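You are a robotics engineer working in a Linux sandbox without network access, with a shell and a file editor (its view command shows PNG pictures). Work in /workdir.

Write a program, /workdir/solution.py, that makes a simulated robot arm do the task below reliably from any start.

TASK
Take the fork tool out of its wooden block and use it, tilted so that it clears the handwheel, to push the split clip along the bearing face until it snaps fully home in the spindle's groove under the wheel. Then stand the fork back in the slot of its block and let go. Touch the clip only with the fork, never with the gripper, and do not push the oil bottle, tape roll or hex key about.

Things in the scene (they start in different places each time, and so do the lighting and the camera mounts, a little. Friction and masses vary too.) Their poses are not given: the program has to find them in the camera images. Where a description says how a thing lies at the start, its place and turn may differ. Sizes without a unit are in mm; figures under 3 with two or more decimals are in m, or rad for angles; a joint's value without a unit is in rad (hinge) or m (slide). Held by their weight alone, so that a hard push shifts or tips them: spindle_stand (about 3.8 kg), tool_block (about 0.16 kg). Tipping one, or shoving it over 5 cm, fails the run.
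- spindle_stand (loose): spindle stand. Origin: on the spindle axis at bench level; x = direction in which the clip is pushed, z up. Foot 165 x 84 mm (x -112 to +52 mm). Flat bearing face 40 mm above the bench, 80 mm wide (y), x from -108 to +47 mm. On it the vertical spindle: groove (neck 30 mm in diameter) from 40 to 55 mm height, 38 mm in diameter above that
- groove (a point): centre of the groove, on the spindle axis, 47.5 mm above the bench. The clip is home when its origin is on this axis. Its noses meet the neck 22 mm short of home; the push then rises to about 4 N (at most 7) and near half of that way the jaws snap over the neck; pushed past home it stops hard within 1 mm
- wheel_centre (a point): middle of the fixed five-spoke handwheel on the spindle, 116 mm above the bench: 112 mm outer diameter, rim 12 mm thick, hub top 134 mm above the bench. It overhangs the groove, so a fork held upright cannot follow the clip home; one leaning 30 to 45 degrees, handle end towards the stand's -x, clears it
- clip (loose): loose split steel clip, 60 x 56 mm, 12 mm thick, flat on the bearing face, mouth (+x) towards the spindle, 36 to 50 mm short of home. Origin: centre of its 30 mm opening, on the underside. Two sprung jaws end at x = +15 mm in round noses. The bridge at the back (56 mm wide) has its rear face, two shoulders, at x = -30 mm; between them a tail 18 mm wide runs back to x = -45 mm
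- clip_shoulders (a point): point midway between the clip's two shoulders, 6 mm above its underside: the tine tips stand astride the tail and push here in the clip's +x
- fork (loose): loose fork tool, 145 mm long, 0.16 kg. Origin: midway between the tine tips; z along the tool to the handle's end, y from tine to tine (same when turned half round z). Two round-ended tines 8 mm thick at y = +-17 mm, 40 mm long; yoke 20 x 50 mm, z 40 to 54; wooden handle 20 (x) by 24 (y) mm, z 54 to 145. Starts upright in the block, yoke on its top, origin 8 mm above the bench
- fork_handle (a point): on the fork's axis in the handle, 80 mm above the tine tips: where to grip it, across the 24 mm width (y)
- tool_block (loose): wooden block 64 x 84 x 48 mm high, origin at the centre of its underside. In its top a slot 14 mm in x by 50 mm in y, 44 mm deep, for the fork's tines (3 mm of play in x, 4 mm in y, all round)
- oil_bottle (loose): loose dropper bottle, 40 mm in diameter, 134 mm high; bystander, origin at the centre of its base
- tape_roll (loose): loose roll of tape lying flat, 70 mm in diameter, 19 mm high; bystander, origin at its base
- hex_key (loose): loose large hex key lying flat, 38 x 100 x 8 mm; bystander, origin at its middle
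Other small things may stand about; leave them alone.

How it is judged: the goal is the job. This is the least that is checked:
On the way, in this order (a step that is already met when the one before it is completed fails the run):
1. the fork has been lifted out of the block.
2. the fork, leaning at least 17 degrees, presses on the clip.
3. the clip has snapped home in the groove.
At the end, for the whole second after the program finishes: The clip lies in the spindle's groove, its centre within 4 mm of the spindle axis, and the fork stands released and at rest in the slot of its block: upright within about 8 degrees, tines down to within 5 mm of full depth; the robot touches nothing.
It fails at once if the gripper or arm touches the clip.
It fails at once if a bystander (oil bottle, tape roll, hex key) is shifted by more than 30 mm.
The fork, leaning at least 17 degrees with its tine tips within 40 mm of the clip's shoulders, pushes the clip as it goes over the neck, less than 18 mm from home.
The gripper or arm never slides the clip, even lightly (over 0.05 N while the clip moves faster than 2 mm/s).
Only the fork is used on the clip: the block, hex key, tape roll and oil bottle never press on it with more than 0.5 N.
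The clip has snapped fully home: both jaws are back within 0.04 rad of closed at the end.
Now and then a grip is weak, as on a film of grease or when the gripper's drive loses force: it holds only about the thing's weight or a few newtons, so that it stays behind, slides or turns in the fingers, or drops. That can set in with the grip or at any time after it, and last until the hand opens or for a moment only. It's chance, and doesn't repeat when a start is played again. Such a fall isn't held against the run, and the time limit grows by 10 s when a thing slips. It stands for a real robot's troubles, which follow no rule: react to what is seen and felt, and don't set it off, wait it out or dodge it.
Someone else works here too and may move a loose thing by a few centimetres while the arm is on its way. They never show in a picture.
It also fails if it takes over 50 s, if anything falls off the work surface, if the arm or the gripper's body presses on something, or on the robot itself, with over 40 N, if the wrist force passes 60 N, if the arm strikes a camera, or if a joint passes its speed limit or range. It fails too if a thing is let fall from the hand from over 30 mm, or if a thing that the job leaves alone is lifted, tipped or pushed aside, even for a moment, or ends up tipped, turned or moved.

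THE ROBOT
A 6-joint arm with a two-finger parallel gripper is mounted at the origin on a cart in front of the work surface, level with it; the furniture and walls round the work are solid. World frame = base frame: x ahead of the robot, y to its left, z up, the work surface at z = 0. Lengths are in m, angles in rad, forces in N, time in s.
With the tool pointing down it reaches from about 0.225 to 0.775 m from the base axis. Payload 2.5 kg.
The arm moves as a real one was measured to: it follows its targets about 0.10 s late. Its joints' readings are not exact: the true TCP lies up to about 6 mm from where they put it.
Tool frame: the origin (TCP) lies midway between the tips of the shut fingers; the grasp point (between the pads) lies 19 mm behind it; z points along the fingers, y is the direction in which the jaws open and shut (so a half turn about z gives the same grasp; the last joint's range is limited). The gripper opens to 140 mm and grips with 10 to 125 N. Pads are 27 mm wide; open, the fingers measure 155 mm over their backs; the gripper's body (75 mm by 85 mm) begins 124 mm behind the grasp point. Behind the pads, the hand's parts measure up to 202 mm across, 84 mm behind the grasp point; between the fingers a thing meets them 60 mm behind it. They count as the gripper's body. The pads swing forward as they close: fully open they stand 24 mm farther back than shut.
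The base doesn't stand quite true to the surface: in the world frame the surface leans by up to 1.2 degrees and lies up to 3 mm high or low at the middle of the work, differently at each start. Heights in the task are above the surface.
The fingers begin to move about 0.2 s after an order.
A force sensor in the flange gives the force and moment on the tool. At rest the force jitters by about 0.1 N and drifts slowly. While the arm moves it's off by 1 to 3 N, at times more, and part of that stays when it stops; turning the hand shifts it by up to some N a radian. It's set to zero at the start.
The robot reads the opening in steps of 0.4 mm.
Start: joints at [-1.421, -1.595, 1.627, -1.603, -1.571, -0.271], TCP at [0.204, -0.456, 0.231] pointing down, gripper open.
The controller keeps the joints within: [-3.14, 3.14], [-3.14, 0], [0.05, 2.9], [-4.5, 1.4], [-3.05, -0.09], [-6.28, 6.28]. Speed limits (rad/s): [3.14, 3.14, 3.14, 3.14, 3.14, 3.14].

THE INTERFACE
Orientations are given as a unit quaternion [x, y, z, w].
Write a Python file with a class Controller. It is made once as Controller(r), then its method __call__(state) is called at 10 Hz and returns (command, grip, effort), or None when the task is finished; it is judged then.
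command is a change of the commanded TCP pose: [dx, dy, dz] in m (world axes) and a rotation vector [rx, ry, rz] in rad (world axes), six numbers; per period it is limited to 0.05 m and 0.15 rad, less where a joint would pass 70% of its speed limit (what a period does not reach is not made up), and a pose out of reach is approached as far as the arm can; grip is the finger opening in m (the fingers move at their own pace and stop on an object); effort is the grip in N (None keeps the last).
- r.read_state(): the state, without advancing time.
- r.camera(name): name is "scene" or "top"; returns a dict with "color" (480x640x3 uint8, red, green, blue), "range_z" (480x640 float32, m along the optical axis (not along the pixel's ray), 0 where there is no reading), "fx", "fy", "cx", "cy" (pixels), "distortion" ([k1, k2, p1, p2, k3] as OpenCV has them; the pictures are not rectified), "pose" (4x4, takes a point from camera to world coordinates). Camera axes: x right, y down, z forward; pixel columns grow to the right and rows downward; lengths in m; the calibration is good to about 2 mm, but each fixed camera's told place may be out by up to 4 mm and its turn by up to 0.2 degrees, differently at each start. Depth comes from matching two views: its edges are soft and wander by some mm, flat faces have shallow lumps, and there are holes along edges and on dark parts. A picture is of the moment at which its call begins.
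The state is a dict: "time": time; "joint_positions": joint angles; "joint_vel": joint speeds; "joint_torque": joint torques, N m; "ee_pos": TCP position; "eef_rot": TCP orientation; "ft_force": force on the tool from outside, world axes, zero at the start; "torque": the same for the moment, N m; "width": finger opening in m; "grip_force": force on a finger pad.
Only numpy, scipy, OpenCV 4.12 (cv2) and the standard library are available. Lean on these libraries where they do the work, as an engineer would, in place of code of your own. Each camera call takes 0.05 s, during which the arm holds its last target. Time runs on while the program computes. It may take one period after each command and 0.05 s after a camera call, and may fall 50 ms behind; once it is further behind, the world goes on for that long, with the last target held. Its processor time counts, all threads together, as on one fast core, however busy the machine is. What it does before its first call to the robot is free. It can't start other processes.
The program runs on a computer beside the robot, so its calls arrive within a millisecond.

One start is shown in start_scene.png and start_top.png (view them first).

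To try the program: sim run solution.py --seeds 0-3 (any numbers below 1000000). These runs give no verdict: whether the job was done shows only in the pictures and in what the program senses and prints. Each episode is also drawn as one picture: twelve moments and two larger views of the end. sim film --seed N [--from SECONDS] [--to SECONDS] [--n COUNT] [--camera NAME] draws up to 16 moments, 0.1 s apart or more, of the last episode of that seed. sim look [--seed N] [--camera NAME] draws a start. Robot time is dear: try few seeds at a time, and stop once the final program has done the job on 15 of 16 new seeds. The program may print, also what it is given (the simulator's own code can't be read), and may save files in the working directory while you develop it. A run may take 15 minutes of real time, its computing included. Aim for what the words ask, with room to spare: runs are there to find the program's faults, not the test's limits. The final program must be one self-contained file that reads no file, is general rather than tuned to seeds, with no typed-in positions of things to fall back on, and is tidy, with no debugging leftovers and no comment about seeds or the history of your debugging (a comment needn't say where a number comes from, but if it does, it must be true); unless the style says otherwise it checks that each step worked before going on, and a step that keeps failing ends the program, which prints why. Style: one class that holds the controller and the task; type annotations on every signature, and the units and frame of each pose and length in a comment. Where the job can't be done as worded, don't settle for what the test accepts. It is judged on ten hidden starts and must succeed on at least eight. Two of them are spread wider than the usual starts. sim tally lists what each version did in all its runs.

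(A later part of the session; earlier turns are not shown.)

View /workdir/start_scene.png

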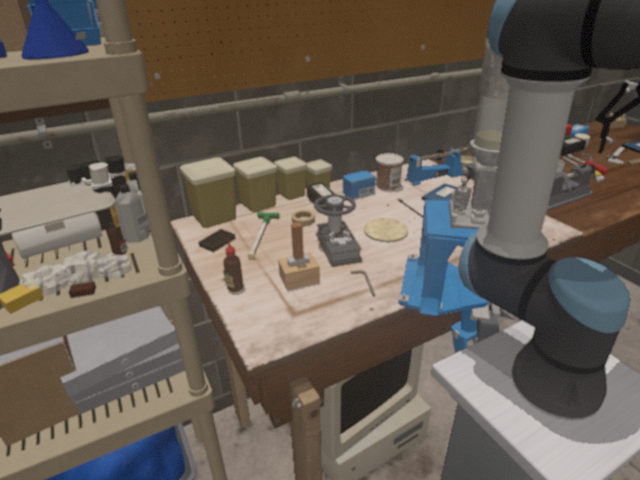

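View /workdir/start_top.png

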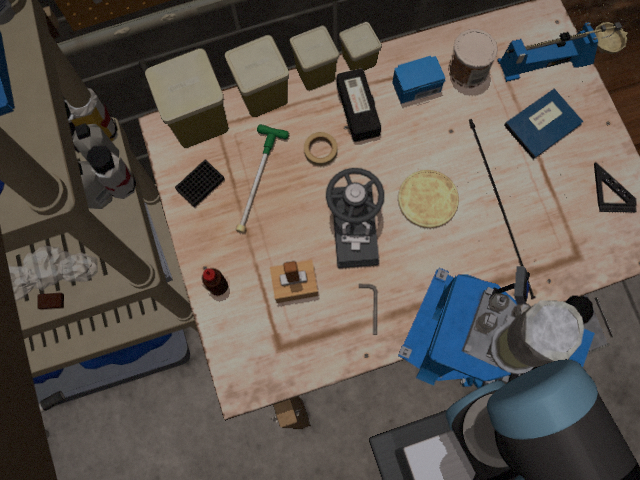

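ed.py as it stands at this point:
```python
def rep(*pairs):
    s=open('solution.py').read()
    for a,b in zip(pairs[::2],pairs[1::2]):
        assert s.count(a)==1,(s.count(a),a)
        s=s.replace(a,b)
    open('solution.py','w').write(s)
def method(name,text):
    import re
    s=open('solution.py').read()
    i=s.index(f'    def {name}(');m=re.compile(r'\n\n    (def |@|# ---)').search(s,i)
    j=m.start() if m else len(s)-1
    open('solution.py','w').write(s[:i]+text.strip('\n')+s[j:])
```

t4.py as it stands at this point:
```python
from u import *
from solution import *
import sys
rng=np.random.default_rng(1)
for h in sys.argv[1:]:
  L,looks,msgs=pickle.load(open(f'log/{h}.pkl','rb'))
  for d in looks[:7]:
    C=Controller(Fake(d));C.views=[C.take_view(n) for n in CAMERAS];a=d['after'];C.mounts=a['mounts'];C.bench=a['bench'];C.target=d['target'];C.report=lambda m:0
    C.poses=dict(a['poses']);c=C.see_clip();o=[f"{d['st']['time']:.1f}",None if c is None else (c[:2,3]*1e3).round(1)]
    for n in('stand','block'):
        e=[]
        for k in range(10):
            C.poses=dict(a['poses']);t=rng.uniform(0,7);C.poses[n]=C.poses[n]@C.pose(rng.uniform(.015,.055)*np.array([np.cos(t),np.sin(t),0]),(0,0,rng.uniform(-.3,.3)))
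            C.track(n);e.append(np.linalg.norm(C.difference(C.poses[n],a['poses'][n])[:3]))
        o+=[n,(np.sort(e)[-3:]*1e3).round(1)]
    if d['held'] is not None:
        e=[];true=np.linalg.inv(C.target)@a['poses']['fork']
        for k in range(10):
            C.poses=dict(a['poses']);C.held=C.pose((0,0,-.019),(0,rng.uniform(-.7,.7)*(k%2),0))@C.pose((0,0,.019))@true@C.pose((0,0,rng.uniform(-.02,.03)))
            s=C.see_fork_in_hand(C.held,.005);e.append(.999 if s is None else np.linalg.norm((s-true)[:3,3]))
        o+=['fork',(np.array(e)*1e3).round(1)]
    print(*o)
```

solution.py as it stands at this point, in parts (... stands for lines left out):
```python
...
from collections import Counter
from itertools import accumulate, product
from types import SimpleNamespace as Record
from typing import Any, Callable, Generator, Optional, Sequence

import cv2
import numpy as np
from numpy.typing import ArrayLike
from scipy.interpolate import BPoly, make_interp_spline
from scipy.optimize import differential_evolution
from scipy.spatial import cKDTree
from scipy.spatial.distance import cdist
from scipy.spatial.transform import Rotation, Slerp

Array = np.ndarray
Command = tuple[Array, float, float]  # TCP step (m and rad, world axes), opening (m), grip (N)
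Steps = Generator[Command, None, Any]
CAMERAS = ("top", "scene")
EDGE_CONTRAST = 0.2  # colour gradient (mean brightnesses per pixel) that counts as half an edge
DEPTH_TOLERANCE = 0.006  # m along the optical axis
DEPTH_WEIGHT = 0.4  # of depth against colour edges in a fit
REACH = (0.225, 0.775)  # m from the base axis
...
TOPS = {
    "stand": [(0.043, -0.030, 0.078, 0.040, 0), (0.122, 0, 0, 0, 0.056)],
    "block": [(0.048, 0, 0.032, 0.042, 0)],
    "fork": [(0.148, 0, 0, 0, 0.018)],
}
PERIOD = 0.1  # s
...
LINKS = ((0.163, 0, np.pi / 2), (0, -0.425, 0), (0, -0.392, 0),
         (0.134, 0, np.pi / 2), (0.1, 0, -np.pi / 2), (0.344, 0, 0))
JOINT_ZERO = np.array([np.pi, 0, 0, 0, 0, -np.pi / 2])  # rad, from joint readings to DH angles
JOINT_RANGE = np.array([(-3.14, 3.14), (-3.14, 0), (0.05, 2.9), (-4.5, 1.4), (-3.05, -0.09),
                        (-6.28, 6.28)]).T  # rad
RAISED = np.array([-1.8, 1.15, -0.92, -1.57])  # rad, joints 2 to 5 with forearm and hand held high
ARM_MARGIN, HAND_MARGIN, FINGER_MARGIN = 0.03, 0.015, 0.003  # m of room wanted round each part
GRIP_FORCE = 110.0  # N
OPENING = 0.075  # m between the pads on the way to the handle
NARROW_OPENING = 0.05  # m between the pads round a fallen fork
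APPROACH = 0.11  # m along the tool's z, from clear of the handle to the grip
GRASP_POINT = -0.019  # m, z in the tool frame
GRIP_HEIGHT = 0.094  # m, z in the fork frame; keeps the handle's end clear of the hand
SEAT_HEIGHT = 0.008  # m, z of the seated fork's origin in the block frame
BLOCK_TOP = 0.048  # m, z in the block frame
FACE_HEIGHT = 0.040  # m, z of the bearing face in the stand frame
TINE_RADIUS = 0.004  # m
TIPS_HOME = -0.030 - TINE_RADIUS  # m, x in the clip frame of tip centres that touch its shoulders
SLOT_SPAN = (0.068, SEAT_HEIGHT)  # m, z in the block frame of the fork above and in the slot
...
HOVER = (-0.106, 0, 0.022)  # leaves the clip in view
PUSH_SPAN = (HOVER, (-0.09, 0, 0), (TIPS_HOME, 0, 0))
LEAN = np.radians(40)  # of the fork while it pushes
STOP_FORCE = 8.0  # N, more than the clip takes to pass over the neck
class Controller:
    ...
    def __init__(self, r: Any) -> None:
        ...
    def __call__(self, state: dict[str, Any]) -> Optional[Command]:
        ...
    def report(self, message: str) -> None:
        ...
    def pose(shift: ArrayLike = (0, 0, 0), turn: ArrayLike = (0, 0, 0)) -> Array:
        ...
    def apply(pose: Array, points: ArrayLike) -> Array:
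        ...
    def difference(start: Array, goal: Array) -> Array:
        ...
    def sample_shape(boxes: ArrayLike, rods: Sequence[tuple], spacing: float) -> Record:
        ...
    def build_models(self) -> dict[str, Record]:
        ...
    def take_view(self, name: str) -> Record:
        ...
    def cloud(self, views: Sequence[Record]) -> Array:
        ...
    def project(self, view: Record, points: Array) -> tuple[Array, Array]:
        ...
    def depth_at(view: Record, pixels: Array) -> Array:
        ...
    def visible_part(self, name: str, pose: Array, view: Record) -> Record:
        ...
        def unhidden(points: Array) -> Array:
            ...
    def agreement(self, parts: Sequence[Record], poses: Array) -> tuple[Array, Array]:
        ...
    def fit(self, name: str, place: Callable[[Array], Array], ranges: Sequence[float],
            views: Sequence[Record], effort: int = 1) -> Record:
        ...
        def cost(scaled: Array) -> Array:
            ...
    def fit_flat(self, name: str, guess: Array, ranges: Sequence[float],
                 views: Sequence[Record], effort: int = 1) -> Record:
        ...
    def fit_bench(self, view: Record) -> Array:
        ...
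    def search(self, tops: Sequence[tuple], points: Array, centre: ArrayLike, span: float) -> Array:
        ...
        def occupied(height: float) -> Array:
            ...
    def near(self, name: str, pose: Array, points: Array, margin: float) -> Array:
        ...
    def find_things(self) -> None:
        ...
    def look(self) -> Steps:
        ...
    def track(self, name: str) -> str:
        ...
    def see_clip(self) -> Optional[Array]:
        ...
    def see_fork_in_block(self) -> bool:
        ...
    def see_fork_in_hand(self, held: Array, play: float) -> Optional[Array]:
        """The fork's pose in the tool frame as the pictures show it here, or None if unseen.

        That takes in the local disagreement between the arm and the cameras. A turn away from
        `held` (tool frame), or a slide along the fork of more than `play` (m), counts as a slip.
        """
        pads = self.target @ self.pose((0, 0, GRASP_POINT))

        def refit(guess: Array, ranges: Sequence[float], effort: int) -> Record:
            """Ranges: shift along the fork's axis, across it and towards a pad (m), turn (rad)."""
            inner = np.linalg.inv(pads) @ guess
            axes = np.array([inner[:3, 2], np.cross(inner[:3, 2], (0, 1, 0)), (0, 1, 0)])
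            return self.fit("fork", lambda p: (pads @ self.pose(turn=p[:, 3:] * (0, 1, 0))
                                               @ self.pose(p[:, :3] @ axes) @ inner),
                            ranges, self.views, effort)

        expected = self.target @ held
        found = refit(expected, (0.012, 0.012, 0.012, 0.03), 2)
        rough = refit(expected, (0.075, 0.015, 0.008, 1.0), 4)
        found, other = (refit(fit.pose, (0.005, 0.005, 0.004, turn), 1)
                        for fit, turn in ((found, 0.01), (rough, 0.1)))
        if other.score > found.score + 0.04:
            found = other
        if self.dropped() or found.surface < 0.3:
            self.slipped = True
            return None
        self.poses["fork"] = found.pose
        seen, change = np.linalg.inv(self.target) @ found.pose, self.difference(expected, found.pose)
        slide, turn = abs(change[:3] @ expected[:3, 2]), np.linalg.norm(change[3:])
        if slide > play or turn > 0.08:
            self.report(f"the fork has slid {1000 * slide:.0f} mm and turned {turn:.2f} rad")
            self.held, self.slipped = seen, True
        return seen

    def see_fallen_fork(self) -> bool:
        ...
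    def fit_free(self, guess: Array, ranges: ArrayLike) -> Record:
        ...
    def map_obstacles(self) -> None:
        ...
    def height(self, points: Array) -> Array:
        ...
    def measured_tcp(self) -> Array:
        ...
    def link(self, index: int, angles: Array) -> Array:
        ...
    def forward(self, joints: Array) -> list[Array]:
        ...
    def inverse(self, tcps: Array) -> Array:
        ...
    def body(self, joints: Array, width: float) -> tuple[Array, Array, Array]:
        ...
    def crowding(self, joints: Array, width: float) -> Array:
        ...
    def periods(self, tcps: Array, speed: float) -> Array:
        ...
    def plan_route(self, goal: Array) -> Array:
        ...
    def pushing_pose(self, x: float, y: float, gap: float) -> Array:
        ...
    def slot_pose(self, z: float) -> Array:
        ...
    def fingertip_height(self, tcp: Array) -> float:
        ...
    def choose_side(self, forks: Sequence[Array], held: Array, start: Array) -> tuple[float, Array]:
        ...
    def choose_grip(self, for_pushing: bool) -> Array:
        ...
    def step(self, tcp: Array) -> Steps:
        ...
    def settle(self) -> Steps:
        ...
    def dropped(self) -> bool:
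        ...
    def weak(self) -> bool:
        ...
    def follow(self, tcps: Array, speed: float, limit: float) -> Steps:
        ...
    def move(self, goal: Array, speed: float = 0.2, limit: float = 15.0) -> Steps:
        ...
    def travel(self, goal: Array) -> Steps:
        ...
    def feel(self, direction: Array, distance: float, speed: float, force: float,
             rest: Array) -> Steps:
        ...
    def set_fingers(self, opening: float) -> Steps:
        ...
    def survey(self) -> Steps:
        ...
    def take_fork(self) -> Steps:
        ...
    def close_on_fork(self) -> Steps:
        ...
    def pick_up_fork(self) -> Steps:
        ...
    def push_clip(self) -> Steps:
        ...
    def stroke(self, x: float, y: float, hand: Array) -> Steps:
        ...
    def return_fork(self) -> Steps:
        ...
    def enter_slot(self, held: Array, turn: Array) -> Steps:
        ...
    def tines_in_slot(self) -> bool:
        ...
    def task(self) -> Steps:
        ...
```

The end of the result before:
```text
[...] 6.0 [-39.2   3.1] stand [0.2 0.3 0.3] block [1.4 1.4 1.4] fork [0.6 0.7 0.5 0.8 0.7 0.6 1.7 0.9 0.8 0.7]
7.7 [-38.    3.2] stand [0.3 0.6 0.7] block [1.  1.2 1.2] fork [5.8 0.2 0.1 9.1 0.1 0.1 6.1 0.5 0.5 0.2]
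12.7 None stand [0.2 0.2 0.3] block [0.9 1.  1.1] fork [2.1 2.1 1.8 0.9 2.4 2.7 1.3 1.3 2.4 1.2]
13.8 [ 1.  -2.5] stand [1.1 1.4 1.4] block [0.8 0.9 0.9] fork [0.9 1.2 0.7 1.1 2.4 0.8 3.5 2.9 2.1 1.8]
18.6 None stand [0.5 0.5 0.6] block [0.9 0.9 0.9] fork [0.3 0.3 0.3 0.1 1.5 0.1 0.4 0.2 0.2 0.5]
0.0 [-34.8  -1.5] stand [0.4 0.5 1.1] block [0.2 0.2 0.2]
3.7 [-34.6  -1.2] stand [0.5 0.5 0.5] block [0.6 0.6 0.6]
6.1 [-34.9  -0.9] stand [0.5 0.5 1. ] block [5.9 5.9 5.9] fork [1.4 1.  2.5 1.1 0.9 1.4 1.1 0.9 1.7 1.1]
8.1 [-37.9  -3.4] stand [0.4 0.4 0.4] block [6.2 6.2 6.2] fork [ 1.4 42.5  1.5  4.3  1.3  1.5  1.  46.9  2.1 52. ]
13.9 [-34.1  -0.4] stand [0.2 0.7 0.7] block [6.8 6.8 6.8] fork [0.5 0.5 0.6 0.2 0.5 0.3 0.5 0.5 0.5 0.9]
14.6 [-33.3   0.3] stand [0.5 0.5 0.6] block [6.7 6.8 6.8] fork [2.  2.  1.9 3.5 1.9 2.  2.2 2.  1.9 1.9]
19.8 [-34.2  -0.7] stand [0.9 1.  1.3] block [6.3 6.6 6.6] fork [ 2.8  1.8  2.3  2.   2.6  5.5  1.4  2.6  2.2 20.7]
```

```bash
cd /workdir; export OMP_NUM_THREADS=1 OPENBLAS_NUM_THREADS=1; python3 - <<'E'
from ed import *
rep('''        found = refit(expected, (0.012, 0.012, 0.012, 0.03), 2)
        rough = refit(expected, (0.075, 0.015, 0.008, 1.0), 4)
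        found, other = (refit(fit.pose, (0.005, 0.005, 0.004, turn), 1)
                        for fit, turn in ((found, 0.01), (rough, 0.1)))
''','''        found = refit(expected, (0.012, 0.012, 0.012, 0.03), 2)
        found = refit(found.pose, (0.005, 0.005, 0.004, 0.01), 1)
        turned = pads @ self.pose(turn=[(0, a, 0) for a in (-0.7, 0, 0.7)]) @ np.linalg.inv(pads)
        other = max((refit(guess, (0.07, 0.015, 0.012, 0.4), 3) for guess in turned @ expected),
                    key=lambda fit: fit.score)
        other = refit(other.pose, (0.008, 0.006, 0.005, 0.1), 2)
''','from scipy.interpolate','from scipy.cluster.hierarchy import fclusterdata\nfrom scipy.interpolate')
E
python3 t4.py 4868b2 | grep -o 'fork.*'; cat solution.py dbgtail.py > dbg.py; sim run dbg.py --seeds 3-8
```

```text
fork [0.9 1.1 1.  1.4 1.1 1.  1.5 1.5 1.  1.4]
fork [2.1 1.4 4.7 3.8 1.5 1.8 1.9 1.4 1.7 1.1]
fork [0.4 0.6 0.1 0.3 0.4 0.4 0.5 0.2 0.1 0.5]
fork [1.9 1.9 1.8 1.9 2.  2.  4.1 2.1 1.9 1.9]
fork [2.1 2.  2.3 2.1 0.4 2.4 2.4 2.  2.9 2.7]
seed 3: ran (1.92 s, 0.52 s of it while the program computed)
  peaks (forces smoothed over 0.04 s; joint_speed as a share of its limit): {'wrist_N': 0.03, 'joint_speed': 0.0}
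  printed:
    Traceback (most recent call last):
      File "/workdir/dbg.py", line 983, in __call__
        try: c=Base.__call__(s,st)
               ~~~~~~~~~~~~~^^^^^^
      File "/workdir/dbg.py", line 96, in __call__
        return next(self.steps, None)
      File "/workdir/dbg.py", line 954, in task
        fault = yield from action()
                ^^^^^^^^^^^^^^^^^^^
      File "/workdir/dbg.py", line 749, in take_fork
        grip, back = self.choose_grip(for_pushing=True), self.pose((0, 0, -APPROACH))
                     ~~~~~~~~~~~~~~~~^^^^^^^^^^^^^^^^^^
    TypeError: Controller.choose_grip() got an unexpected keyword argument 'for_pushing'
    
    log 94eb0b
seed 4: ran (1.92 s, 0.52 s of it while the program computed)
  peaks (forces smoothed over 0.04 s; joint_speed as a share of its limit): {'wrist_N': 0.03, 'joint_speed': 0.0}
  printed:
    Traceback (most recent call last):
      File "/workdir/dbg.py", line 983, in __call__
        try: c=Base.__call__(s,st)
               ~~~~~~~~~~~~~^^^^^^
      File "/workdir/dbg.py", line 96, in __call__
        return next(self.steps, None)
      File "/workdir/dbg.py", line 954, in task
        fault = yield from action()
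                ^^^^^^^^^^^^^^^^^^^
      File "/workdir/dbg.py", line 749, in take_fork
        grip, back = self.choose_grip(for_pushing=True), self.pose((0, 0, -APPROACH))
                     ~~~~~~~~~~~~~~~~^^^^^^^^^^^^^^^^^^
    TypeError: Controller.choose_grip() got an unexpected keyword argument 'for_pushing'
    
    log dc06b6
seed 5: ran (1.92 s, 0.53 s of it while the program computed)
  peaks (forces smoothed over 0.04 s; joint_speed as a share of its limit): {'wrist_N': 0.03, 'joint_speed': 0.0}
  printed:
    Traceback (most recent call last):
      File "/workdir/dbg.py", line 983, in __call__
        try: c=Base.__call__(s,st)
               ~~~~~~~~~~~~~^^^^^^
      File "/workdir/dbg.py", line 96, in __call__
        return next(self.steps, None)
      File "/workdir/dbg.py", line 954, in task
        fault = yield from action()
                ^^^^^^^^^^^^^^^^^^^
      File "/workdir/dbg.py", line 749, in take_fork
        grip, back = self.choose_grip(for_pushing=True), self.pose((0, 0, -APPROACH))
                     ~~~~~~~~~~~~~~~~^^^^^^^^^^^^^^^^^^
    TypeError: Controller.choose_grip() got an unexpected keyword argument 'for_pushing'
    
    log b4accf
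seed 6: ran (1.97 s, 0.57 s of it while the program computed)
  peaks (forces smoothed over 0.04 s; joint_speed as a share of its limit): {'wrist_N': 0.03, 'joint_speed': 0.0}
  printed:
    Traceback (most recent call last):
      File "/workdir/dbg.py", line 983, in __call__
        try: c=Base.__call__(s,st)
               ~~~~~~~~~~~~~^^^^^^
      File "/workdir/dbg.py", line 96, in __call__
        return next(self.steps, None)
      File "/workdir/dbg.py", line 954, in task
        fault = yield from action()
                ^^^^^^^^^^^^^^^^^^^
      File "/workdir/dbg.py", line 749, in take_fork
        grip, back = self.choose_grip(for_pushing=True), self.pose((0, 0, -APPROACH))
                     ~~~~~~~~~~~~~~~~^^^^^^^^^^^^^^^^^^
    TypeError: Controller.choose_grip() got an unexpected keyword argument 'for_pushing'
    
    log 4868b2
seed 7: ran (1.92 s, 0.53 s of it while the program computed)
  peaks (forces smoothed over 0.04 s; joint_speed as a share of its limit): {'wrist_N': 0.02, 'joint_speed': 0.0}
  printed:
    Traceback (most recent call last):
      File "/workdir/dbg.py", line 983, in __call__
        try: c=Base.__call__(s,st)
               ~~~~~~~~~~~~~^^^^^^
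      File "/workdir/dbg.py", line 96, in __call__
        return next(self.steps, None)
      File "/workdir/dbg.py", line 954, in task
        fault = yield from action()
                ^^^^^^^^^^^^^^^^^^^
      File "/workdir/dbg.py", line 749, in take_fork
        grip, back = self.choose_grip(for_pushing=True), self.pose((0, 0, -APPROACH))
                     ~~~~~~~~~~~~~~~~^^^^^^^^^^^^^^^^^^
    TypeError: Controller.choose_grip() got an unexpected keyword argument 'for_pushing'
    
    log f75d6e
seed 8: ran (1.94 s, 0.54 s of it while the program computed)
  peaks (forces smoothed over 0.04 s; joint_speed as a share of its limit): {'wrist_N': 0.03, 'joint_speed': 0.0}
  printed:
    Traceback (most recent call last):
      File "/workdir/dbg.py", line 983, in __call__
        try: c=Base.__call__(s,st)
               ~~~~~~~~~~~~~^^^^^^
      File "/workdir/dbg.py", line 96, in __call__
        return next(self.steps, None)
      File "/workdir/dbg.py", line 954, in task
        fault = yield from action()
                ^^^^^^^^^^^^^^^^^^^
      File "/workdir/dbg.py", line 749, in take_fork
        grip, back = self.choose_grip(for_pushing=True), self.pose((0, 0, -APPROACH))
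                     ~~~~~~~~~~~~~~~~^^^^^^^^^^^^^^^^^^
    TypeError: Controller.choose_grip() got an unexpected keyword argument 'for_pushing'
    
    log 31b5b8
6 run
```

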